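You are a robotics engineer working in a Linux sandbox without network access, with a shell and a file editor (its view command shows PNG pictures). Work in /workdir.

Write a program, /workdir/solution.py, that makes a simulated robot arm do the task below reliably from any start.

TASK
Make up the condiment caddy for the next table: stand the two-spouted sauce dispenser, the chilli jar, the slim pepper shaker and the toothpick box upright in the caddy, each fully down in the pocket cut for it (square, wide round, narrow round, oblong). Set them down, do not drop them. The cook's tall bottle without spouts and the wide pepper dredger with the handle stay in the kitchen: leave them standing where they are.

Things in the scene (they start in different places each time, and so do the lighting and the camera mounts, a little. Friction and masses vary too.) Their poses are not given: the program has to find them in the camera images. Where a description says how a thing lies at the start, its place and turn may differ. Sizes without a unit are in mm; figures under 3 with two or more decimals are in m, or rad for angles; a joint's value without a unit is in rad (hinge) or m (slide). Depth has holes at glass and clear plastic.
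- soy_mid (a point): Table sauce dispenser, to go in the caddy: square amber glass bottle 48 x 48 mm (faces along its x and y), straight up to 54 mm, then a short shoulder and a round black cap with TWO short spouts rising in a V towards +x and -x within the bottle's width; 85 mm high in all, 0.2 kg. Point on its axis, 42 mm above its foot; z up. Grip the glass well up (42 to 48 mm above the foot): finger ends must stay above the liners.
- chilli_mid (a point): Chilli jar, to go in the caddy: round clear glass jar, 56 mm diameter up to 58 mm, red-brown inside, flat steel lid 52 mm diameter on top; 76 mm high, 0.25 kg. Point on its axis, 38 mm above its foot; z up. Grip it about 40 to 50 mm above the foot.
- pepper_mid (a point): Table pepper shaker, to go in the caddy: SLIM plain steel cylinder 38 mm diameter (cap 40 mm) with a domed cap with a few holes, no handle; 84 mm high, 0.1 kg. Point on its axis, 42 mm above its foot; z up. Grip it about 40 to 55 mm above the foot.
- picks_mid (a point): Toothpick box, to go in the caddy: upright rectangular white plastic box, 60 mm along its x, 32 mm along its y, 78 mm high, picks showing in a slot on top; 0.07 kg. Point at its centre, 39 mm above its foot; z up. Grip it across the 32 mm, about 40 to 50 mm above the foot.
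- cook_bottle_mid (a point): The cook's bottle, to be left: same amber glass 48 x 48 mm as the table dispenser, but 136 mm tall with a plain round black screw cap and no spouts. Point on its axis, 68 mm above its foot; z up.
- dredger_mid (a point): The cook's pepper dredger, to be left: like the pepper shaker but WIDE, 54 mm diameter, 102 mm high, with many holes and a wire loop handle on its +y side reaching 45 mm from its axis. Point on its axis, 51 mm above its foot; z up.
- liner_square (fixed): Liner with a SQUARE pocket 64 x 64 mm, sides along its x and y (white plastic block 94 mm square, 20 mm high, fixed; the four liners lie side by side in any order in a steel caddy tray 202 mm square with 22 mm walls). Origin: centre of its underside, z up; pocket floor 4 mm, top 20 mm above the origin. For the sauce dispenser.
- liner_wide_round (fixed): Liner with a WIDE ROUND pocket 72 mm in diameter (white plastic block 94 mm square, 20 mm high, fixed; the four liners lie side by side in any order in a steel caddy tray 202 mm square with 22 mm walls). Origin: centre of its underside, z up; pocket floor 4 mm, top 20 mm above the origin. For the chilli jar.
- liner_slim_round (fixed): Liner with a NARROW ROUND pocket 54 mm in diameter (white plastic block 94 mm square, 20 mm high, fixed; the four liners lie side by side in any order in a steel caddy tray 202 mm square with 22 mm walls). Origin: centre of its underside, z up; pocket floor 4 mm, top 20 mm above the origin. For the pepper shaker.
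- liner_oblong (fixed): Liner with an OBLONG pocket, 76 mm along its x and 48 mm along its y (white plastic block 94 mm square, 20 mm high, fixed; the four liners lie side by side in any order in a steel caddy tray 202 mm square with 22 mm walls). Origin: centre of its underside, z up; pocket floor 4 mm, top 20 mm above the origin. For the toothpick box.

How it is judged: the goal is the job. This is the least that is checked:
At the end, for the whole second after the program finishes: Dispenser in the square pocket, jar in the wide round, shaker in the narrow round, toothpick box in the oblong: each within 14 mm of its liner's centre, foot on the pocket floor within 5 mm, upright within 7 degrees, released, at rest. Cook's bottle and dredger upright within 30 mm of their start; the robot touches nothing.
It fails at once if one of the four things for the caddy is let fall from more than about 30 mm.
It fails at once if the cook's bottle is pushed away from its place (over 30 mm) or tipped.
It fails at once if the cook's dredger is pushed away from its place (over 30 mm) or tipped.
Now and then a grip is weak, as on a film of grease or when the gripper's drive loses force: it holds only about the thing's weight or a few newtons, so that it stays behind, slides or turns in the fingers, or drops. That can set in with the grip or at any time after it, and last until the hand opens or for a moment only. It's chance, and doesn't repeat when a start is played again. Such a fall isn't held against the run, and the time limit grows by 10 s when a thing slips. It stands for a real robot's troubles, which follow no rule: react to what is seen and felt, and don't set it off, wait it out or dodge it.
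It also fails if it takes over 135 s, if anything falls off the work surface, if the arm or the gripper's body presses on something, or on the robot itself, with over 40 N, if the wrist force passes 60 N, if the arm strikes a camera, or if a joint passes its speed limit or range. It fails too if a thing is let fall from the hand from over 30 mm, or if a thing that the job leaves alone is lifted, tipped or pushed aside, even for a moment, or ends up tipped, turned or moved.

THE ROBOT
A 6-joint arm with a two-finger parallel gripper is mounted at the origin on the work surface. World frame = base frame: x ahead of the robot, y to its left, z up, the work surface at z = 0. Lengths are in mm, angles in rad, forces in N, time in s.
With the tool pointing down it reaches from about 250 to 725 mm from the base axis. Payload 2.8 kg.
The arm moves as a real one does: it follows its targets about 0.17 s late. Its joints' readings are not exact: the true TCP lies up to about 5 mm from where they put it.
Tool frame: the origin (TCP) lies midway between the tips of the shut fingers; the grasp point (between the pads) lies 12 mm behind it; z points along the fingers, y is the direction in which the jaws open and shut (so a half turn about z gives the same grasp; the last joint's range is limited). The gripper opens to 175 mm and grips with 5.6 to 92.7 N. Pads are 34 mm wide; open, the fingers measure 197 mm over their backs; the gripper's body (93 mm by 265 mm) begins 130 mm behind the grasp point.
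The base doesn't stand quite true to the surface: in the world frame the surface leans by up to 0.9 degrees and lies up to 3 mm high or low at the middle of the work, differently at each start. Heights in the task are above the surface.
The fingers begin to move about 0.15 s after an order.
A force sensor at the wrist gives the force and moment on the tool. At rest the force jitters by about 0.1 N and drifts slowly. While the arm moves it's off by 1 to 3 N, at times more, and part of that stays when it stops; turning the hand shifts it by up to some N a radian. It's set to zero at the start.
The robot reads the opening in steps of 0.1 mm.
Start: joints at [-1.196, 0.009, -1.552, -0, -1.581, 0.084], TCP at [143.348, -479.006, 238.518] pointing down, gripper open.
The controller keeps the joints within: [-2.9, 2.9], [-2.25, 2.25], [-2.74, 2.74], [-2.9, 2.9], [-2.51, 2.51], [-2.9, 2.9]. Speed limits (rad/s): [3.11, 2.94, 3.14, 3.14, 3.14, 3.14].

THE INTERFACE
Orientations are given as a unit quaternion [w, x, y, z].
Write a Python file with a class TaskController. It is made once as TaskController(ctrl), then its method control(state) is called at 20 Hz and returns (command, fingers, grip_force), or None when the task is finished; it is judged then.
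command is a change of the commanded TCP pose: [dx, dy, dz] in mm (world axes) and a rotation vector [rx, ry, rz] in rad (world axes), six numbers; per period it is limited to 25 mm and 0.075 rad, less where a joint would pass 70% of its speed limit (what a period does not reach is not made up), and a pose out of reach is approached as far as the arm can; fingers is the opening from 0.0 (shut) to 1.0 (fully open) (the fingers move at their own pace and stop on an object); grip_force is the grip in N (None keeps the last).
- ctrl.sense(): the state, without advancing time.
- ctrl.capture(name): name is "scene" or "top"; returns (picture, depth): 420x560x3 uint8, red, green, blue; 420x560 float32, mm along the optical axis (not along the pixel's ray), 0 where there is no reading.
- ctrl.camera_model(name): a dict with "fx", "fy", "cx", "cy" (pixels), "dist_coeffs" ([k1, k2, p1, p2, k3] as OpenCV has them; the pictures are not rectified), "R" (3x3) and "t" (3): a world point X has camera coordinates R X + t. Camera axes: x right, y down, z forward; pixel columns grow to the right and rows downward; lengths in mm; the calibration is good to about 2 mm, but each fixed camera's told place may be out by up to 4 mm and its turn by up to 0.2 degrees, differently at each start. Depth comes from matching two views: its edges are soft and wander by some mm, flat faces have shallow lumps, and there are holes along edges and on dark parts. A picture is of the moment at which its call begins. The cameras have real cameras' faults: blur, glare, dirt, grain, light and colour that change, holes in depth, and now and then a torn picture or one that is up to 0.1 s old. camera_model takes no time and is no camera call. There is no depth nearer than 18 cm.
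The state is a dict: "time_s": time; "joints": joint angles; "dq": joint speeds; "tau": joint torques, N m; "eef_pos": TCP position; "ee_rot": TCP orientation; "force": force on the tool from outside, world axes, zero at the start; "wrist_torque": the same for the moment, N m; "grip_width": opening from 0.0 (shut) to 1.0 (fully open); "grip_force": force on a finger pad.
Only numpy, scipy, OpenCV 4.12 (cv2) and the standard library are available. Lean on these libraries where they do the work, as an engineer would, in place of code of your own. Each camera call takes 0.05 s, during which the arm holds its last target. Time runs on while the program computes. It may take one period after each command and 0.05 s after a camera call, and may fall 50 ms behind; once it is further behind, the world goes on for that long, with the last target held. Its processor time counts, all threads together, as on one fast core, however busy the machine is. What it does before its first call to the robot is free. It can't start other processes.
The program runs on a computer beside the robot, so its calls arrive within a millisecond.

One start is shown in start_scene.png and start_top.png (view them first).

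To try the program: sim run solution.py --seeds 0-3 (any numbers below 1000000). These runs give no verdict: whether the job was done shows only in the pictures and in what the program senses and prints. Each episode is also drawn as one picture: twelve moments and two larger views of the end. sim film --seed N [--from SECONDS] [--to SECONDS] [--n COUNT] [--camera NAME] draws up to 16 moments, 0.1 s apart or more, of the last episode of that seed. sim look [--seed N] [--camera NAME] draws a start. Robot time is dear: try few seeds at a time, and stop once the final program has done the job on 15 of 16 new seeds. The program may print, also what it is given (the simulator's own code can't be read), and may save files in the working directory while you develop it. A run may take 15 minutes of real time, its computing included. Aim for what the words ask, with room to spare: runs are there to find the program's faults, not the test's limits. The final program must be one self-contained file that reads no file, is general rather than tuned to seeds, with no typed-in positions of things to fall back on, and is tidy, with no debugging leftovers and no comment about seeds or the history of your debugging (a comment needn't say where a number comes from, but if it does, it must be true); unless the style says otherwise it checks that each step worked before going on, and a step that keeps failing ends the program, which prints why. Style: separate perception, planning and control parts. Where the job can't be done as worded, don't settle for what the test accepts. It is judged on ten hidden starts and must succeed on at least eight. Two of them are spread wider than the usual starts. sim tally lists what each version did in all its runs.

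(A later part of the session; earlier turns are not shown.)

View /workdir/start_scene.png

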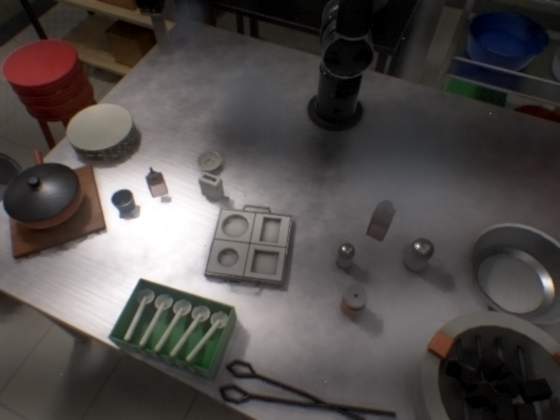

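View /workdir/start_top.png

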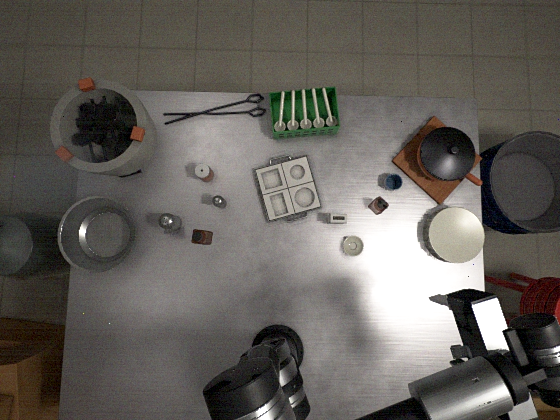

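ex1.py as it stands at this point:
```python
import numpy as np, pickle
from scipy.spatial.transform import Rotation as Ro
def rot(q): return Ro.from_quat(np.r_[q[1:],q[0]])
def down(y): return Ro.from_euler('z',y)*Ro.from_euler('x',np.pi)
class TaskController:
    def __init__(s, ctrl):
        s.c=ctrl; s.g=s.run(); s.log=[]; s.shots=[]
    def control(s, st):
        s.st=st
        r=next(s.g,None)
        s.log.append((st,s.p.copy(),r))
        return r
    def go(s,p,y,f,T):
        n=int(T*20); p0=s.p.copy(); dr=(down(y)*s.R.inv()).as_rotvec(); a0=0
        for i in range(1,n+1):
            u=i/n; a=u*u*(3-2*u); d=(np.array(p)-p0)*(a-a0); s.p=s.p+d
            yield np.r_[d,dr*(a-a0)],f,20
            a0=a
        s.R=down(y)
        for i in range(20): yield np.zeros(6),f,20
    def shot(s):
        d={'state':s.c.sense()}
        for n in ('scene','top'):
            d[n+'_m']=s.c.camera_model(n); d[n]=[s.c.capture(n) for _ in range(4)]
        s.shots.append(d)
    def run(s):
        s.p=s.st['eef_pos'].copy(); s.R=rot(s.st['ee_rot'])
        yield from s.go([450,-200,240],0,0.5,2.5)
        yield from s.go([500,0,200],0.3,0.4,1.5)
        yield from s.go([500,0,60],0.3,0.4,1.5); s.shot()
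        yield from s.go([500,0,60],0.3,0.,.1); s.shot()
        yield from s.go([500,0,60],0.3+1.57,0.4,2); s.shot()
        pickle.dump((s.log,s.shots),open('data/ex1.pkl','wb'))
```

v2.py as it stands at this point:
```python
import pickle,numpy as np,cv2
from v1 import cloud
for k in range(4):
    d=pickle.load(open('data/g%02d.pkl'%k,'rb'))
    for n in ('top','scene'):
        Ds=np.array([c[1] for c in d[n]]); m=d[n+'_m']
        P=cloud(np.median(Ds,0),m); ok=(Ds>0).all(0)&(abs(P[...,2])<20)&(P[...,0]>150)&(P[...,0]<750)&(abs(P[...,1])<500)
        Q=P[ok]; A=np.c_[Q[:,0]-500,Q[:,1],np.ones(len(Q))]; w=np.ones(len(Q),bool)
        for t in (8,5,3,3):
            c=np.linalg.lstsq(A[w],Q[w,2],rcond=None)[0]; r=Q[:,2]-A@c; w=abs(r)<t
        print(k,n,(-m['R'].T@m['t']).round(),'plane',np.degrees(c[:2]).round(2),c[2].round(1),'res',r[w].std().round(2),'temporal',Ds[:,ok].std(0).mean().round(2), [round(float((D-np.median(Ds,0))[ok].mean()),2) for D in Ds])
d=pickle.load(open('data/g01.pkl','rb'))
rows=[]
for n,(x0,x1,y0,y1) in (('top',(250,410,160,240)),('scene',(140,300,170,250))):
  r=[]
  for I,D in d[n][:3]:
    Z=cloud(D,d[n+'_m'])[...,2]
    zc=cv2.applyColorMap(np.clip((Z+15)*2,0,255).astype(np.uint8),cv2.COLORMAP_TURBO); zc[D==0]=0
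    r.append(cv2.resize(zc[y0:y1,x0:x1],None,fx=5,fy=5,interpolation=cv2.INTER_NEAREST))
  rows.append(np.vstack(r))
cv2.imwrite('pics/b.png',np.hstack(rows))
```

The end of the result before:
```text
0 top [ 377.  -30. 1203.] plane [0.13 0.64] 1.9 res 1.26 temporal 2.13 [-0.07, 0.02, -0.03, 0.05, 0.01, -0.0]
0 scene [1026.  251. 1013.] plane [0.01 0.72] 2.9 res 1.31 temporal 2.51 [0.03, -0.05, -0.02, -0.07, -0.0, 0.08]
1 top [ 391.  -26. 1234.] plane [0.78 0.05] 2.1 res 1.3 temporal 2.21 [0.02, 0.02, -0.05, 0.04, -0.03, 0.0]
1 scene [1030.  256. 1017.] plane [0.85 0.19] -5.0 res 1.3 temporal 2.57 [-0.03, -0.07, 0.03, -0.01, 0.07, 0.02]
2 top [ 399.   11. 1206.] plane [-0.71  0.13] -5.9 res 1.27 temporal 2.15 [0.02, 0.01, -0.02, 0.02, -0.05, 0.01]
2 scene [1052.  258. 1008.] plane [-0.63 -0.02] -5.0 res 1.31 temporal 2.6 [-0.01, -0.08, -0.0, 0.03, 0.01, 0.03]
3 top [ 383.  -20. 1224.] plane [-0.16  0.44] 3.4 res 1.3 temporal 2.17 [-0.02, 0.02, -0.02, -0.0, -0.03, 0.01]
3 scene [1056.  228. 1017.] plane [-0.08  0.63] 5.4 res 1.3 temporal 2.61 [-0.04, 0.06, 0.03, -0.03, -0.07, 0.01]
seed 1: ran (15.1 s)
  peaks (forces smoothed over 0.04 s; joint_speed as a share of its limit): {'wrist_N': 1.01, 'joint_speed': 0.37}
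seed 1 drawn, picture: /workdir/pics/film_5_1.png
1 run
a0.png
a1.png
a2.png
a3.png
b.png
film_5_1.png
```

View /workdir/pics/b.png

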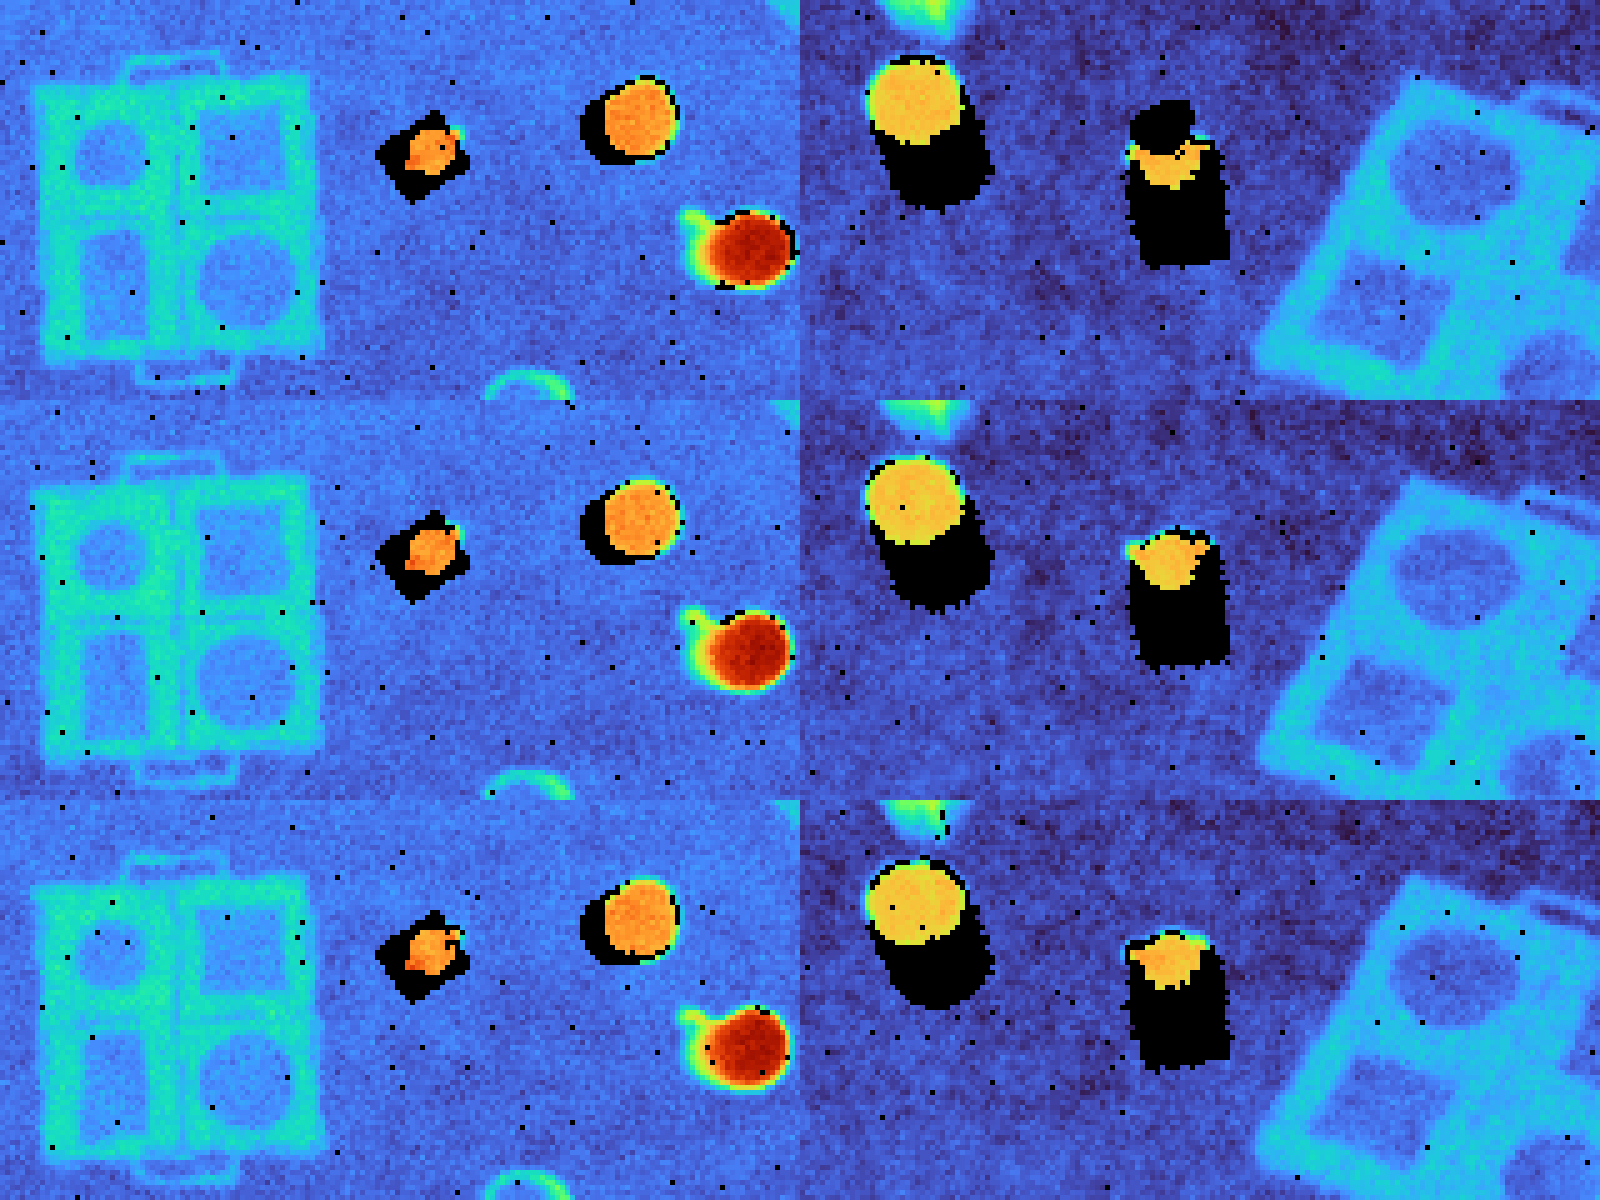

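```bash
cd /workdir; cat > v3.py <<'E'
import pickle,numpy as np,cv2
exec(open('v1.py').read().split('for k in')[0])
log,shots=pickle.load(open('data/ex1.pkl','rb'))
rows=[]
for d in shots:
    r=[]
    n='scene';x0,x1,y0,y1=170,330,130,280
    I=np.mean([c[0] for c in d[n]],0); Ds=np.array([c[1] for c in d[n]])
    cnt=(Ds>0).sum(0); D=Ds.sum(0)/np.maximum(cnt,1)
    Z=cloud(D,d[n+'_m'])[...,2]
    zc=cv2.applyColorMap(np.clip((Z+10),0,255).astype(np.uint8),cv2.COLORMAP_TURBO); zc[cnt==0]=0
    a=cv2.resize(I[y0:y1,x0:x1,::-1].astype(np.uint8),None,fx=4,fy=4,interpolation=cv2.INTER_CUBIC)
    b=cv2.resize(zc[y0:y1,x0:x1],None,fx=4,fy=4,interpolation=cv2.INTER_NEAREST)
    rows.append(np.vstack([a,b]))
cv2.imwrite('pics/b.png',np.hstack(rows))
np.set_printoptions(precision=2,suppress=True,linewidth=200)
for st,p,r in log[::5]: print('%.2f'%st['time_s'],p,st['eef_pos']-p,st['force'],'%.1f'%(st['grip_width']*175),st['grip_force'],st['joints'])
E
python3 v3.py
```

View /workdir/pics/b.png

View /workdir/pics/film_5_1.png

```text
0.00 [ 143.72 -478.59  238.23] [-0.36 -0.33 -0.  ] [0. 0. 0.] 175.0 0.0 [-1.2   0.01 -1.55  0.   -1.58  0.08]
0.25 [ 155.54 -467.83  238.3 ] [-10.79 -10.59   0.41] [-0.38 -0.44 -0.2 ] 159.3 0.0 [-1.19  0.01 -1.55  0.   -1.58  0.08]
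0.50 [ 181.35 -444.36  238.45] [-21.8  -20.47   0.35] [-0.46  0.38  0.38] 97.5 0.0 [-1.16 -0.02 -1.58  0.   -1.58  0.06]
0.75 [ 217.46 -411.51  238.66] [-29.73 -28.49   0.4 ] [ 0.27  0.55 -1.29] 87.6 0.0 [-1.08 -0.06 -1.61  0.   -1.58  0.02]
1.00 [ 260.19 -372.64  238.9 ] [-35.1  -33.95   0.52] [0.3  0.15 0.7 ] 87.5 0.0 [-0.98 -0.1  -1.65  0.   -1.58 -0.03]
1.25 [ 305.87 -331.1   239.17] [-37.5  -36.25   0.63] [0.77 1.11 0.24] 87.5 0.0 [-0.85 -0.12 -1.68  0.   -1.59 -0.09]
1.50 [ 350.81 -290.22  239.43] [-36.95 -35.49   0.65] [ 1.27  1.47 -0.18] 87.5 0.0 [-0.71 -0.13 -1.68  0.   -1.59 -0.14]
1.75 [ 391.34 -253.36  239.66] [-34.61 -30.94   0.76] [ 0.87  2.54 -0.43] 87.5 0.0 [-0.58 -0.12 -1.67  0.   -1.59 -0.19]
2.00 [ 423.77 -223.86  239.85] [-28.53 -24.15   0.76] [ 1.38  3.01 -0.27] 87.5 0.0 [-0.47 -0.09 -1.64  0.   -1.59 -0.25]
2.25 [ 444.43 -205.07  239.97] [-19.05 -14.72   0.79] [ 2.17  3.92 -0.31] 87.5 0.0 [-0.39 -0.05 -1.61  0.   -1.59 -0.29]
2.50 [ 450. -200.  240.] [-5.43 -4.08  0.25] [ 1.54  3.86 -0.13] 87.5 0.0 [-0.34 -0.02 -1.58  0.   -1.58 -0.32]
2.75 [ 450. -200.  240.] [-0.74 -0.52  0.27] [ 0.95  3.29 -0.09] 87.5 0.0 [-0.33 -0.01 -1.57  0.   -1.58 -0.33]
3.00 [ 450. -200.  240.] [-0.26 -0.36  0.38] [ 0.54  3.27 -0.07] 87.5 0.0 [-0.33 -0.01 -1.57  0.   -1.58 -0.33]
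3.25 [ 450. -200.  240.] [-0.07 -0.16  0.31] [ 0.9   3.41 -0.13] 87.5 0.0 [-0.33 -0.01 -1.57  0.   -1.58 -0.33]
3.50 [ 450.16 -199.35  239.87] [-0.19 -0.76  0.42] [ 0.75  3.45 -0.04] 87.5 0.0 [-0.33 -0.01 -1.57  0.   -1.58 -0.33]
3.75 [ 455.2  -179.2   235.84] [ -3.34 -17.95   4.34] [1.35 2.6  0.58] 74.4 0.0 [-0.33 -0.01 -1.57  0.   -1.58 -0.33]
4.00 [ 465.24 -139.05  227.81] [ -7.98 -33.87   6.44] [ 0.58  2.98 -0.47] 70.1 0.0 [-0.28 -0.02 -1.59  0.   -1.57 -0.32]
4.25 [477.5  -90.01 218.  ] [ -9.73 -41.13   8.56] [ 0.7   2.52 -0.17] 70.1 0.0 [-0.19 -0.03 -1.62  0.   -1.56 -0.29]
4.50 [489.2  -43.2  208.64] [ -9.05 -39.17  10.01] [0.83 3.96 0.84] 70.1 0.0 [-0.08 -0.03 -1.63  0.   -1.54 -0.26]
4.75 [497.57  -9.72 201.94] [ -6.59 -27.56   7.83] [1.21 4.25 0.58] 70.1 0.0 [ 0.01 -0.02 -1.64  0.   -1.52 -0.24]
5.00 [500.  -0. 200.] [-2.9  -7.77  1.6 ] [0.34 4.31 0.16] 70.1 0.0 [ 0.07  0.   -1.63  0.   -1.51 -0.22]
5.25 [500.  -0. 200.] [-0.37 -0.83  0.33] [ 0.61  4.3  -0.02] 70.1 0.0 [ 0.08  0.01 -1.63  0.   -1.5  -0.22]
5.50 [500.  -0. 200.] [-0.06 -0.5   0.39] [0.55 3.89 0.28] 70.1 0.0 [ 0.08  0.01 -1.63  0.   -1.5  -0.22]
5.75 [500.  -0. 200.] [-0.02 -0.18  0.3 ] [0.47 4.05 0.23] 70.1 0.0 [ 0.08  0.01 -1.63  0.   -1.5  -0.22]
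6.00 [500.    -0.   199.54] [-0.02 -0.09  0.74] [0.22 3.82 0.3 ] 70.1 0.0 [ 0.08  0.01 -1.63  0.   -1.5  -0.22]
6.25 [500.    -0.   185.44] [ 1.73  0.06 14.13] [0.6  4.26 1.34] 70.1 0.0 [ 0.08  0.01 -1.63  0.   -1.5  -0.22]
6.50 [500.    -0.   157.34] [ 0.62 -0.01 24.28] [0.76 3.58 0.28] 70.1 0.0 [ 0.08  0.02 -1.66  0.   -1.46 -0.22]
6.75 [500.    -0.   123.01] [ 0.18 -0.06 29.03] [0.8  3.85 0.45] 70.1 0.0 [ 0.08  0.03 -1.71  0.   -1.41 -0.22]
7.00 [500.    -0.    90.24] [ 0.05 -0.06 27.64] [0.59 3.76 0.07] 70.1 0.0 [ 0.08  0.05 -1.76  0.   -1.34 -0.22]
7.25 [500.   -0.   66.8] [-0.05 -0.07 19.76] [ 0.37  3.86 -0.45] 70.1 0.0 [ 0.08  0.07 -1.8   0.   -1.27 -0.22]
7.50 [500.   0.  60.] [-0.16 -0.08  5.85] [ 0.57  3.93 -0.  ] 70.1 0.0 [ 0.08  0.09 -1.82  0.   -1.23 -0.22]
7.75 [500.   0.  60.] [ 0.17 -0.06  0.9 ] [0.88 3.72 0.37] 70.1 0.0 [ 0.08  0.09 -1.83  0.   -1.22 -0.22]
8.00 [500.   0.  60.] [ 0.17 -0.06  0.54] [0.92 3.84 0.44] 70.1 0.0 [ 0.08  0.09 -1.83  0.   -1.22 -0.22]
8.25 [500.   0.  60.] [ 0.04 -0.06  0.35] [0.84 3.9  0.39] 70.1 0.0 [ 0.08  0.1  -1.83  0.   -1.22 -0.22]
8.50 [500.   0.  60.] [ 0.   -0.06  0.3 ] [0.94 3.89 0.48] 70.1 0.0 [ 0.08  0.1  -1.83  0.   -1.22 -0.22]
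9.15 [500.   0.  60.] [ 0.   -0.07  0.29] [0.86 3.9  0.43] 54.4 0.0 [ 0.08  0.1  -1.83  0.   -1.22 -0.22]
9.40 [500.   0.  60.] [-0.01 -0.09  0.28] [0.82 3.88 0.43] 2.3 0.0 [ 0.08  0.1  -1.83  0.   -1.22 -0.22]
9.65 [500.   0.  60.] [-0.01 -0.07  0.29] [0.83 3.87 0.48] 0.4 0.0 [ 0.08  0.1  -1.83  0.   -1.22 -0.22]
9.90 [500.   0.  60.] [-0.01 -0.08  0.28] [0.77 3.85 0.51] 0.4 0.0 [ 0.08  0.1  -1.83  0.   -1.22 -0.22]
10.55 [500.   0.  60.] [-0.02 -0.08  0.28] [0.73 3.8  0.3 ] 0.4 0.0 [ 0.08  0.1  -1.83  0.   -1.22 -0.22]
10.80 [500.   0.  60.] [ 0.   -0.07  0.29] [0.4  4.39 0.13] 52.8 0.0 [ 0.08  0.1  -1.83  0.   -1.22 -0.29]
11.05 [500.   0.  60.] [-0.01 -0.08  0.29] [-0.15  4.41  0.61] 69.9 0.0 [ 0.08  0.1  -1.83  0.   -1.22 -0.46]
11.30 [500.   0.  60.] [ 0.   -0.08  0.3 ] [-0.48  5.19  0.21] 70.1 0.0 [ 0.08  0.1  -1.83  0.   -1.22 -0.7 ]
11.55 [500.   0.  60.] [-0.01 -0.07  0.28] [-1.21  4.81  0.65] 70.1 0.0 [ 0.08  0.1  -1.83  0.   -1.22 -0.99]
11.80 [500.   0.  60.] [-0.11 -0.08  0.06] [-1.85  5.18  0.06] 70.1 0.0 [ 0.08  0.1  -1.83  0.   -1.22 -1.27]
12.05 [500.   0.  60.] [-0.15 -0.09 -0.03] [-2.13  4.68  0.2 ] 70.1 0.0 [ 0.08  0.1  -1.83  0.   -1.22 -1.52]
12.30 [500.   0.  60.] [-0.18 -0.09 -0.08] [-2.67  4.54  0.66] 70.1 0.0 [ 0.08  0.1  -1.83  0.   -1.22 -1.7 ]
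12.55 [500.   0.  60.] [-0.18 -0.09 -0.1 ] [-3.    4.55  0.57] 70.1 0.0 [ 0.08  0.1  -1.83  0.   -1.22 -1.78]
12.80 [500.   0.  60.] [-0.19 -0.09 -0.1 ] [-3.33  4.71  0.45] 70.1 0.0 [ 0.08  0.1  -1.83  0.   -1.22 -1.79]
13.05 [500.   0.  60.] [-0.17 -0.09 -0.09] [-3.34  4.65  0.45] 70.1 0.0 [ 0.08  0.1  -1.83  0.   -1.22 -1.79]
13.30 [500.   0.  60.] [-0.18 -0.09 -0.09] [-3.35  4.71  0.45] 70.1 0.0 [ 0.08  0.1  -1.83  0.   -1.22 -1.79]
```

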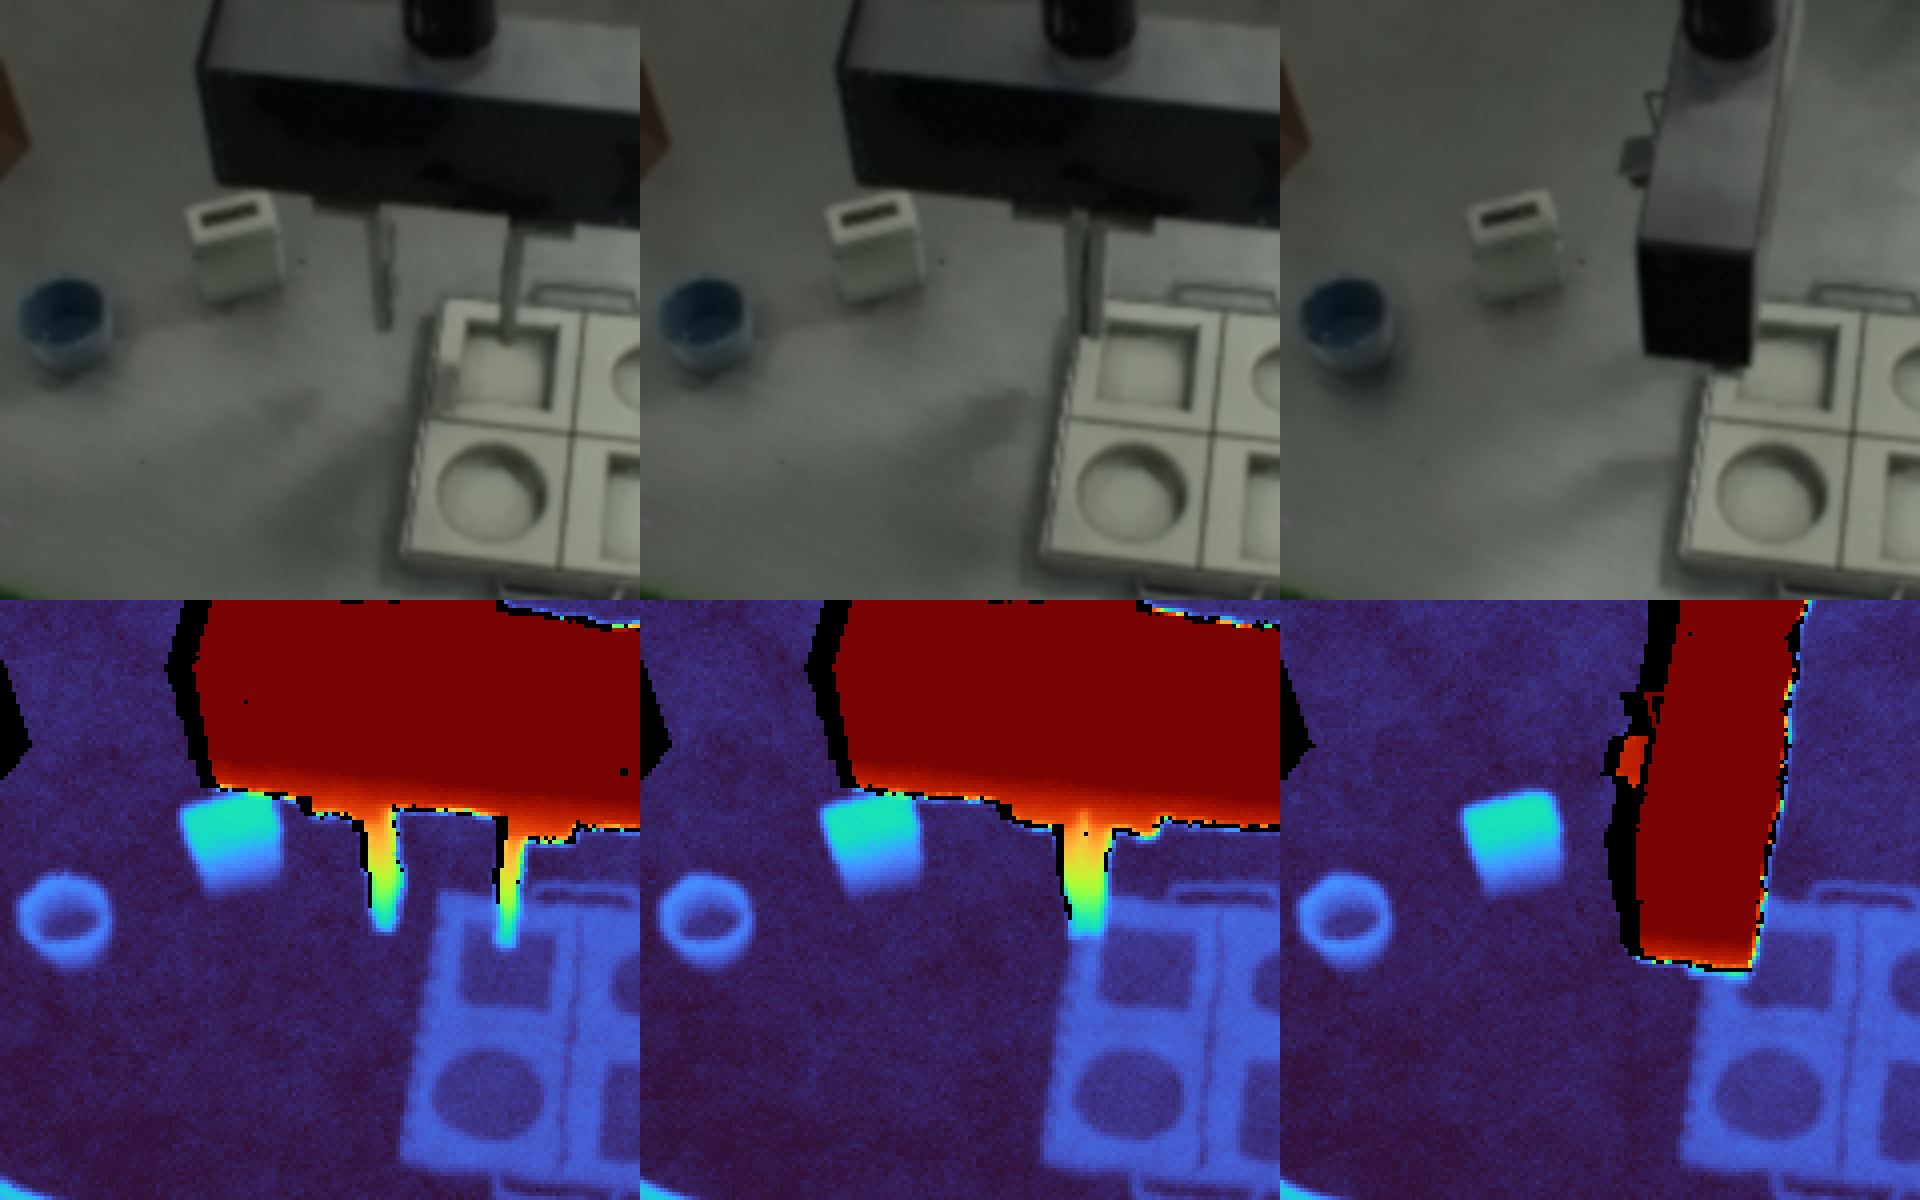

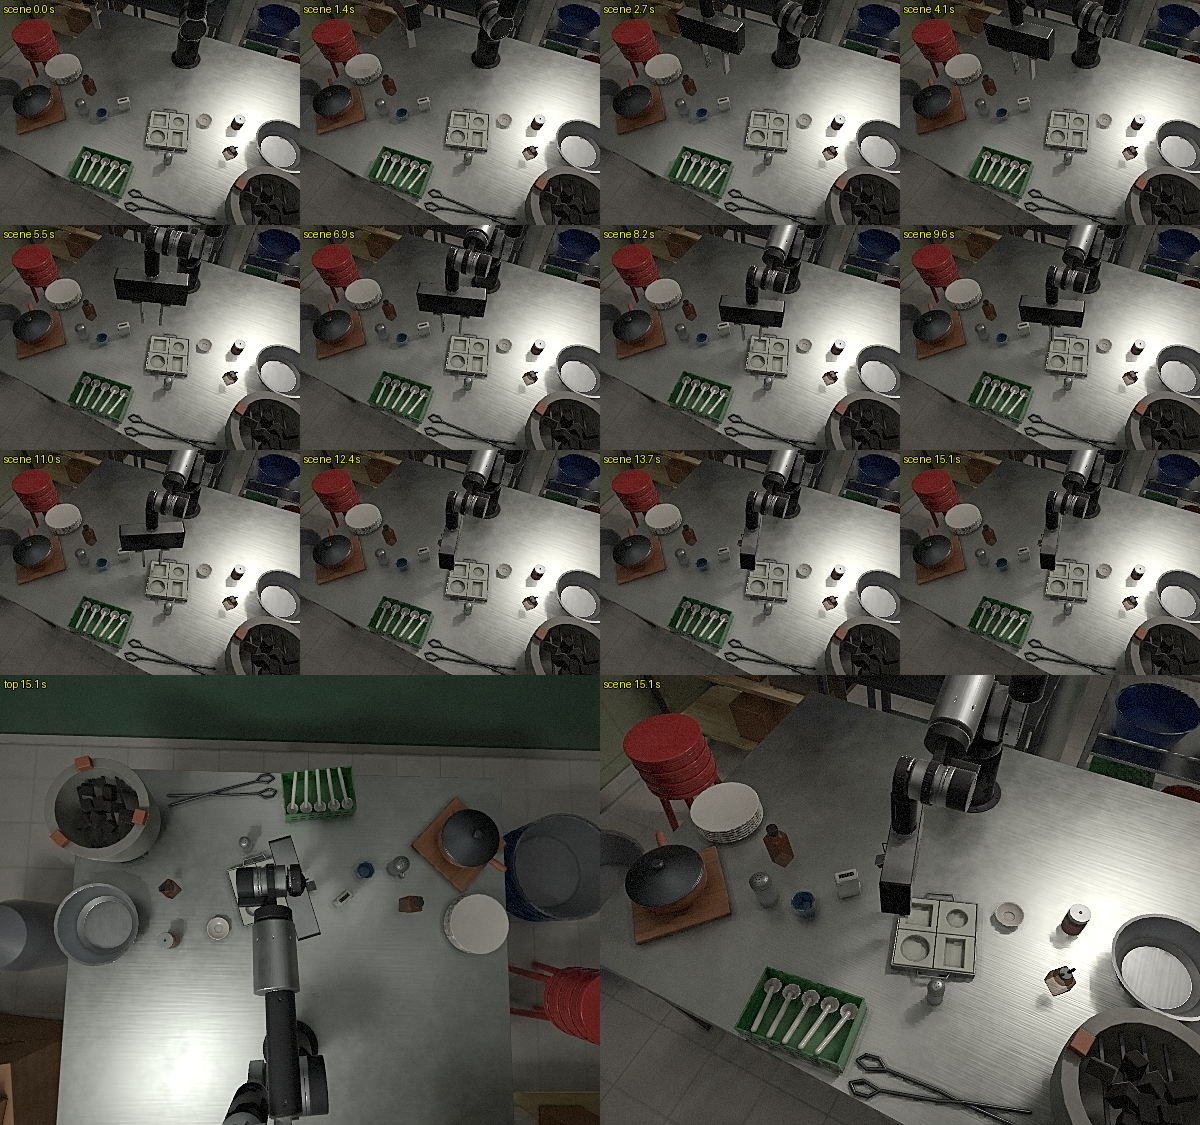

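```bash
cd /workdir; cat > per0.py <<'E'
import numpy as np, cv2, pickle, time
from collections import namedtuple
from scipy.spatial.transform import Rotation
Part=namedtuple('Part','round hx hy z0 z1 glass x y',defaults=(False,0.,0.))
def box(sx,sy,z0,z1,**k): return Part(False,sx/2,sy/2,z0,z1,**k)
def cyl(d,z0,z1,**k): return Part(True,d/2,d/2,z0,z1,**k)
def pose(x=0,y=0,z=0,yaw=0):
    T=np.eye(4); c,s=np.cos(yaw),np.sin(yaw); T[:2,:2]=[[c,-s],[s,c]]; T[:3,3]=x,y,z; return T
class Cam:
    def __init__(s,m):
        s.K=np.array([[m['fx'],0,m['cx']],[0,m['fy'],m['cy']],[0,0,1]]); s.dist=m['dist_coeffs']
        s.T=np.eye(4); s.T[:3,:3]=m['R'].T; s.T[:3,3]=-m['R'].T@m['t']
        v,u=np.mgrid[:420,:560]
        n=cv2.undistortPoints(np.stack([u,v],-1).reshape(-1,1,2).astype(np.float32),s.K,s.dist).reshape(420,560,2)
        s.rays=np.dstack([n,np.ones((420,560),np.float32)])
    def pts(s,D): return (s.rays*D[...,None])@s.T[:3,:3].T+s.T[:3,3]
    def proj(s,P):
        Q=(P-s.T[:3,3])@s.T[:3,:3]; n=Q[...,:2]/Q[...,2:]
        n=n*(1+s.dist[0]*(n**2).sum(-1,keepdims=True))
        return n*s.K[[0,1],[0,1]]+s.K[:2,2]
    def level(s,D):
        P=s.pts(D)[::3,::3]; Q=P[(D[::3,::3]>0)&(abs(P[...,2])<25)&(P[...,0]>150)&(P[...,0]<750)&(abs(P[...,1])<500)]
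        A=np.c_[Q[:,:2]-[500,0],np.ones(len(Q))]; w=np.ones(len(Q),bool)
        for t in (10,6,4,3,3):
            c=np.linalg.lstsq(A[w],Q[w,2],rcond=None)[0]; w=abs(Q[:,2]-A@c)<t
        L=np.eye(4); L[:3,:3]=Rotation.from_rotvec([-c[1],c[0],0]).as_matrix()
        s.T=pose(500)@L@pose(-500,0,-c[2])@s.T
def fuse(fr):
    Ds=np.array([c[1] for c in fr]); n=(Ds>0).sum(0)
    return (Ds.sum(0)/np.maximum(n,1)).astype(np.float32),(n==0).astype(np.float32)
def slab(o,inv,lo,hi):
    a,b=np.float32(lo-o)*inv,np.float32(hi-o)*inv
    return np.minimum(a,b),np.maximum(a,b)
def hit(p,o,d,inv):
    t0,t1=slab(o[2],inv[2],p.z0,p.z1)
    ox,oy=o[0]-p.x,o[1]-p.y
    if p.round:
        a=d[0]**2+d[1]**2+1e-12; m=-(np.float32(ox)*d[0]+np.float32(oy)*d[1])/a
        q=(np.float32(p.hx**2)-(np.float32(ox)+m*d[0])**2-(np.float32(oy)+m*d[1])**2)/a
        r=np.sign(q)*np.sqrt(abs(q)); return np.maximum(t0,m-r),np.minimum(t1,m+r)
    a0,a1=slab(ox,inv[0],-p.hx,p.hx); b0,b1=slab(oy,inv[1],-p.hy,p.hy)
    return np.maximum(t0,np.maximum(a0,b0)),np.minimum(t1,np.minimum(a1,b1))
SIG=[0.8]
class Patch:
    def __init__(s,cam,D,H,c,rad,ss=3,bg=None):
        uv=cam.proj(np.array(c,float)); r=int(rad*cam.K[0,0]/np.linalg.norm(cam.T[:3,3]-c))+2
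        u,v=np.round(uv).astype(int); s.sl=np.s_[max(v-r,0):v+r+1,max(u-r,0):u+r+1]
        s.D,s.H=D[s.sl],H[s.sl]; s.o=cam.T[:3,3]; s.ss=ss
        rays=cv2.resize(cam.rays[s.sl],None,fx=ss,fy=ss,interpolation=cv2.INTER_LINEAR)
        s.shape=rays.shape[:2]; s.d=(cam.T[:3,:3]@rays.reshape(-1,3).T).astype(np.float32)
        s.bg=(-s.o[2]/s.d[2]).astype(np.float32)
        if bg is not None: s.bg=cv2.resize(bg[s.sl],None,fx=ss,fy=ss).ravel()
    def render(s,bodies):
        t=s.bg.copy(); g=np.zeros_like(t)
        for parts,cav,T in bodies:
            o=T[:3,:3].T@(s.o-T[:3,3]); d=T[:3,:3].T.astype(np.float32)@s.d; inv=1/np.where(d==0,np.float32(1e-9),d)
            for p in parts:
                a,b=hit(p,o,d,inv)
                for c in cav:
                    c0,c1=hit(c,o,d,inv); a=np.where((c0<a)&(a<c1),c1,a)
                m=(a<b)&(a<t); t[m]=a[m]; g[m]=p.glass
        sz=s.D.shape[::-1]
        t=cv2.resize(t.reshape(s.shape),sz,interpolation=cv2.INTER_AREA); g=cv2.resize(g.reshape(s.shape),sz,interpolation=cv2.INTER_AREA)
        return cv2.GaussianBlur(t,(0,0),SIG[0]),g
    def res(s,bodies):
        t,g=s.render(bodies)
        return np.r_[((t-s.D)*(1-s.H)/12).ravel(),cv2.GaussianBlur(g-s.H,(0,0),0.7).ravel()*3]
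def cost(r): return np.log1p(r*r).sum()
def fit(f,x,step,it=8):
    x=np.array(x,float); step=np.array(step,float); r=f(x)
    for _ in range(it):
        J=np.array([(f(x+e)-f(x-e))/2 for e in np.diag(step)]); w=1/(1+r*r)
        dx=-np.linalg.solve((J*w)@J.T+1e-2*np.eye(len(x)),(J*w)@r)
        x=x+dx*step*1.3; r=f(x)
        if abs(dx).max()<.05: break
    return x,cost(r)
def load(k):
    d=pickle.load(open('data/g%02d.pkl'%k,'rb')); V={}
    for n in ('top','scene'):
        c=Cam(d[n+'_m']); D,H=fuse(d[n]); c.level(D); V[n]=(c,D,H)
    return V
E
cat > t1.py <<'E'
from per0 import *
np.set_printoptions(precision=1,suppress=True,linewidth=200)
# hand-picked pixel seeds in the 1000x600 top crop, for shape study only
S={0:dict(soy=(1152,228),chilli=(1335,360),pepper=(1852,287),picks=(1717,143)),
1:dict(soy=(1688,267),chilli=(1828,245),pepper=(1100,328),picks=(1235,365)),
2:dict(soy=(1092,300),chilli=(1092,468),pepper=(1343,158),picks=(1657,333)),
3:dict(soy=(1649,399),chilli=(1758,191),pepper=(1235,258),picks=(1105,252))}
SH=dict(soy=(lambda p:[box(p[0],p[0],0,p[1],glass=True),cyl(p[2],p[1],p[3],glass=True),cyl(p[4],p[3],p[5])],[48,54,38,62,30,76]),
chilli=(lambda p:[cyl(p[0],0,p[1],glass=True),cyl(p[2],p[1],p[3],glass=True),cyl(p[4],p[3],p[5])],[56,58,50,66,52,76]),
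pepper=(lambda p:[cyl(p[0],0,p[1]),cyl(p[2],p[1],p[3])],[39,78,26,84]),
picks=(lambda p:[box(p[0],p[1],0,p[2])],[60,32,78]))
for k in range(4):
    V=load(k)
    for n,(u,v) in S[k].items():
        c,D,H=V['top']; P=c.pts(D)[int(v*.3+110),int((u-1000)*.3+130)]
        sh,p0=SH[n]; out=[]
        for cn in V:
            pa=Patch(*V[cn],[P[0],P[1],42],62)
            f=lambda x:pa.res([(sh(p0),[],pose(x[0],x[1],0,x[2]))])
            y=min(np.arange(0,np.pi,.2),key=lambda y:cost(f([P[0],P[1],y])))
            t=time.time();x,cs=fit(f,[P[0],P[1],y],[1,1,.04]);t=time.time()-t
            g=lambda x:pa.res([(sh(x[3:]),[],pose(x[0],x[1],0,x[2]))])
            x2,c2=fit(g,np.r_[x,p0],[1,1,.04]+[1.5]*len(p0))
            sc=[]
            for sg in (.5,.7,.9,1.1,1.3): SIG[0]=sg; sc.append(cost(f(x)))
            SIG[0]=.8
            print(k,n,cn,x[:2],'%.1f'%(np.degrees(x[2])%180),'c %.0f t %.2f'%(cs,t),'|',x2[:2]-x[:2],x2[3:],'%.0f'%c2,np.array(sc))
    print('max h stove',np.percentile(c.pts(D)[80:175,50:160,2],[90,99]),'pot',np.percentile(c.pts(D)[200:270,60:135,2],[90,99]),'wok',np.percentile(c.pts(D)[130:190,410:470,2],[90,99.9]))
E
OMP_NUM_THREADS=1 python3 t1.py
```

```text
0 soy top [590.1 396.9] 42.9 c 150 t 0.04 | [-0.1  0.3] [45.2 49.1 40.8 63.5 29.7 76.2] 87 [138.9 146.4 154.5 164.  174.9]
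0 soy scene [586.7 397.9] 46.0 c 398 t 0.05 | [-0.4  0.3] [44.2 53.2 36.4 66.6 30.2 73.4] 202 [386.8 394.8 402.4 411.6 422.9]
0 chilli top [453.4 204.6] 171.9 c 143 t 0.02 | [-0.1  0.2] [53.5 61.2 54.4 63.  50.9 74.6] 121 [150.  142.3 145.8 158.3 178.2]
0 chilli scene [451.4 207.4] 80.2 c 538 t 0.03 | [-2.5 -0.1] [54.1 48.2 53.9 61.5 50.7 71.9] 413 [559.  541.4 535.8 537.9 548. ]
0 pepper top [ 526.9 -323.3] 57.3 c 201 t 0.02 | [ 0.1 -0.3] [36.2 70.8 37.3 79.9] 183 [217.8 203.2 200.2 205.6 218.4]
0 pepper scene [ 526.  -319.6] 0.0 c 578 t 0.02 | [-1.9 -2. ] [41.  72.9 33.  81.1] 571 [612.6 586.  573.1 570.4 578.1]
0 picks top [ 679.1 -188.4] 50.7 c 247 t 0.01 | [ 0.4 -0.3] [60.4 29.2 78. ] 217 [270.7 249.6 248.3 259.8 280.4]
0 picks scene [ 677.4 -185.4] 53.0 c 535 t 0.01 | [-0.7 -0.9] [57.3 32.4 77.4] 504 [611.2 550.8 526.1 527.2 550.5]
max h stove [ 190.2 1201.4] pot [  68.  1201.4] wok [115.7 141.2]
1 soy top [ 541.1 -189.3] 33.2 c 113 t 0.01 | [ 0.4 -0.3] [47.3 39.7 40.3 74.3 32.2 74.3] 82 [ 97.7 108.4 117.6 127.6 138.6]
1 soy scene [ 540. -189.] 126.4 c 237 t 0.02 | [-0.5 -0.7] [46.7 53.3 44.7 65.1 33.8 74.5] 224 [232.3 234.  240.2 250.6 265.5]
1 chilli top [ 566.9 -335.4] 57.3 c 80 t 0.01 | [ 0.2 -0.5] [53.7 53.  54.7 63.1 51.1 74.8] 61 [ 89.9  79.5  82.7  94.9 114.1]
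1 chilli scene [ 568.3 -334.3] 34.4 c 314 t 0.02 | [-1.6 -2.1] [54.7 59.7 53.5 60.4 51.4 73.2] 239 [338.4 317.4 313.1 320.9 340.1]
1 pepper top [468.6 423.8] 45.8 c 22 t 0.01 | [-0.2 -0.6] [38.  80.9 25.6 83.7] 22 [37.1 21.5 26.3 42.3 64.8]
1 pepper scene [471.  426.3] 103.1 c 1048 t 0.05 | [-2.6  0.8] [38.6 71.7 29.6 79.7] 951 [1089.8 1057.9 1040.  1029.9 1028.4]
1 picks top [432.1 283.4] 91.3 c 42 t 0.01 | [0.2 0.2] [59.6 31.6 79. ] 39 [74.7 45.2 44.7 61.2 89.2]
1 picks scene [433.4 285.9] 89.6 c 103 t 0.02 | [-0.2  0. ] [59.6 31.6 77.8] 98 [153.3 111.6  98.9 107.8 134.9]
max h stove [ 190.2 1232.9] pot [  67.5 1232.9] wok [118.2 141.1]
2 soy top [520.1 416.4] 47.8 c 135 t 0.02 | [-0.1 -0.6] [44.5 55.1 38.4 68.7 31.4 73.9] 87 [122.9 131.2 139.7 150.4 163.3]
2 soy scene [523.9 413. ] 50.5 c 340 t 0.05 | [ 0.1 -0.3] [44.8 51.5 36.6 65.5 30.2 74.5] 157 [332.7 337.4 342.5 349.5 358.9]
2 chilli top [349.8 407.8] 57.3 c 63 t 0.01 | [-0.   0.7] [54.9 59.6 55.6 62.7 50.7 74.5] 51 [70.6 62.1 66.2 79.4 99.6]
2 chilli scene [353.8 404.3] 11.4 c 163 t 0.03 | [-1.7  0.3] [54.7 58.3 57.  65.2 54.1 72.5] 155 [194.1 168.5 159.9 164.5 181.7]
2 pepper top [673.1 165.9] 22.9 c 231 t 0.01 | [-1.5 -1. ] [34.3 84.4 39.3 80.6] 236 [250.2 234.  231.1 237.1 250.8]
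2 pepper scene [678.5 161.5] 34.3 c 1040 t 0.04 | [-0.9 -0.3] [40.3 73.6 28.5 81.6] 1030 [1080.9 1050.4 1031.1 1019.9 1017.4]
2 picks top [ 495.4 -161.5] 134.9 c 56 t 0.01 | [-0.1 -0.1] [59.6 32.9 78.3] 54 [ 78.5  57.   58.9  76.5 104.7]
2 picks scene [ 500.1 -165.4] 132.8 c 148 t 0.02 | [-0.8 -0.6] [60.8 28.5 77.9] 90 [205.8 159.4 141.3 144.8 167.1]
max h stove [ 190.9 1210.4] pot [63.8 76.3] wok [118.5 142.9]
3 soy top [ 422.3 -143.5] 90.6 c 103 t 0.02 | [ 0.3 -0.2] [47.1 41.  42.3 75.9 31.4 76.2] 82 [ 77.2  95.4 110.7 125.2 140.2]
3 soy scene [ 423.4 -143.4] 96.0 c 261 t 0.03 | [-0.3 -0.2] [44.2 51.4 36.4 64.5 29.8 73.9] 133 [253.1 257.8 264.  272.7 284.4]
3 chilli top [ 641.9 -257.6] 22.9 c 67 t 0.02 | [-0.2  0.1] [53.1 72.2 53.2 53.6 52.9 73.2] 54 [79.4 68.3 68.8 78.1 94.9]
3 chilli scene [ 644.5 -258. ] 171.9 c 298 t 0.03 | [-1.  -1.3] [54.1 49.8 54.6 62.6 52.2 73.4] 236 [327.4 303.4 296.2 302.3 321.3]
3 pepper top [563.1 288.2] 91.7 c 34 t 0.01 | [-0.1  0.1] [37.7 78.6 33.6 83.3] 25 [49.1 34.6 36.4 48.7 67.8]
3 pepper scene [563.4 287.8] 45.8 c 139 t 0.03 | [-1.4  0.2] [38.1 74.7 27.8 82.1] 81 [177.9 147.6 133.4 130.2 138. ]
3 picks top [567.5 421.8] 52.2 c 62 t 0.00 | [0.1 0. ] [56.6 31.3 79. ] 41 [87.5 65.5 61.1 69.8 89.5]
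3 picks scene [569.6 421.5] 48.6 c 380 t 0.02 | [-0.5  0.3] [59.1 28.5 78.3] 260 [415.1 386.7 376.1 378.9 393.8]
max h stove [ 190.8 1220.5] pot [  69.5 1220.5] wok [118.3 143.3]
```

```bash
cd /workdir; cat > t2.py <<'E'
from per0 import *
np.set_printoptions(precision=1,suppress=True,linewidth=200)
from scipy.spatial.transform import Rotation as Ro
C={0:(1652,292,-.28,'s w q o'),1:(1520,313,.03,'s q o w'),2:(1402,312,.28,'o w s q'),3:(1522,246,-.35,'w q s o')}
def cav(n,x,y,f,d=0):
    return dict(s=cyl(54+d,f,40,x=x,y=y),w=cyl(72+d,f,40,x=x,y=y),q=box(64+d,64+d,f,40,x=x,y=y),o=box(76+d,48+d,f,40,x=x,y=y))[n]
for k in range(4):
    V=load(k); u,v,a,o=C[k]; o=o.split()
    c,D,H=V['top']; P=c.pts(D)[int(v*.3+110),int((u-1000)*.3+130)]
    for cn in V:
        pa=Patch(*V[cn],[P[0],P[1],15],150,ss=2)
        sg=np.array([(1,1),(1,-1),(-1,1),(-1,-1)])
        f=lambda x:pa.res([([box(x[3],x[3],0,x[4])],[cav(n,*(s*x[6]+e),x[5]) for n,s,e in zip(o,sg,x[7:].reshape(4,2) if len(x)>7 else np.zeros((4,2)))],pose(x[0],x[1],0,x[2]))])
        t=time.time();x,cs=fit(f,[P[0],P[1],a,202,22,6,48],[1,1,.01,1,1,1,1],12);t=time.time()-t
        x2,c2=fit(lambda e:f(np.r_[x,e]),np.zeros(8),np.ones(8))
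        print(k,cn,x,np.degrees(x[2]).round(1),round(cs),round(t,2),x2)
V=load(2); c,D0,H0=V['scene']
log,shots=pickle.load(open('data/ex1.pkl','rb'))
bg=np.where(H0>0,-c.T[2,3]/(c.rays@c.T[2,:3]),D0).astype(np.float32)
for d in shots[:2]:
    D,H=fuse(d['scene']); st=d['state']; q=st['ee_rot']; T=np.eye(4); T[:3,:3]=Ro.from_quat(np.r_[q[1:],q[0]]).as_matrix(); T[:3,3]=st['eef_pos']
    w=st['grip_width']*175
    P=(c.pts(D)-T[:3,3])@T[:3,:3]; m=(D>0)&(P[...,2]<10)&(np.abs(P[...,:2]).max(-1)<160)&(P[...,2]>-260)
    Q=P[m]; im=np.zeros((840,1920,3),np.uint8)
    for p in Q:
        im[int(p[2]*3+800),int(p[0]*3+480)]=255; im[int(p[2]*3+800),int(p[1]*3+1440)]=255
    for z in range(0,260,20): cv2.line(im,(0,800-3*z),(1920,800-3*z),(0,60,0))
    for x in range(-160,160,20):
        for o in (480,1440): cv2.line(im,(o+3*x,0),(o+3*x,840),(0,60,60*(x==0)))
    cv2.imwrite('pics/f%d.png'%(w>5),cv2.dilate(im,np.ones((2,2))))
    pa=Patch(c,D,H,T[:3,3]+[0,0,25],60,bg=bg)
    def f(x):
        r=pa.res([([box(x[3],x[4],-140,x[5],y=s*(w+x[4])/2) for s in (-1,1)],[],pose(*x[:3])@T)]); return r[:len(r)//2]
    x,cs=fit(lambda x:f(np.r_[x,34,11,0]),[0,0,0],[1,1,1],15); print(x,cs)
    print(*fit(f,np.r_[x,34,11,0],np.ones(6),15))
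E
OMP_NUM_THREADS=1 python3 t2.py
```

View /workdir/pics/f1.png

```text
0 top [ 530.4 -124.3   -0.3  201.4   21.9    6.8   48.8] -16.3 722 0.08 [-1.1  0.5 -0.5  1.  -1.4 -0.2 -0.7  0.1]
0 scene [ 527.3 -121.2   -0.3  201.2   22.2    6.8   48.5] -16.6 2494 0.17 [-0.3  0.5  0.4  0.4 -0.5 -0.3  0.7 -0. ]
1 top [495.8 -13.1   0.1 200.7  21.9   7.2  48.2] 3.3 356 0.1 [-0.  -0.8  0.  -0.7  0.9  0.  -0.1  0. ]
1 scene [494.5 -11.8   0.1 202.2  22.    7.   48.9] 3.3 642 0.13 [ 0.3  0.5 -1.8 -0.5  0.3  1.2  1.8  0.2]
2 top [523.9 105.2   0.3 201.5  21.5   7.4  48.6] 17.6 544 0.12 [-1.2  0.  -0.3 -0.7 -0.9 -0.8  0.   0.1]
2 scene [526.8 101.    0.3 202.5  21.8   7.5  48.2] 18.0 1573 0.18 [ 0.2 -0.1 -0.6 -1.1 -0.4 -0.7  1.  -0.5]
3 top [591.3 -11.5  -0.3 201.3  21.6   7.5  48.2] -19.6 329 0.07 [-0.3  0.5 -0.1 -1.2  0.5 -0.5  0.2  0.3]
3 scene [591.7 -11.5  -0.3 202.2  22.1   7.3  48.5] -19.3 1561 0.14 [ 0.3  0.2 -0.5  0.   0.7 -0.2  0.6 -0.8]
[ 5.1 -0.5  8.1] 1811.8994
[ 3.7 -1.4 43.4 36.2 11.5 37. ] 1761.2438
[ 2.5 -1.6  9.6] 2040.1355
[ 4.5 -2.2 25.4 27.7 13.  18.8] 1956.7637
```

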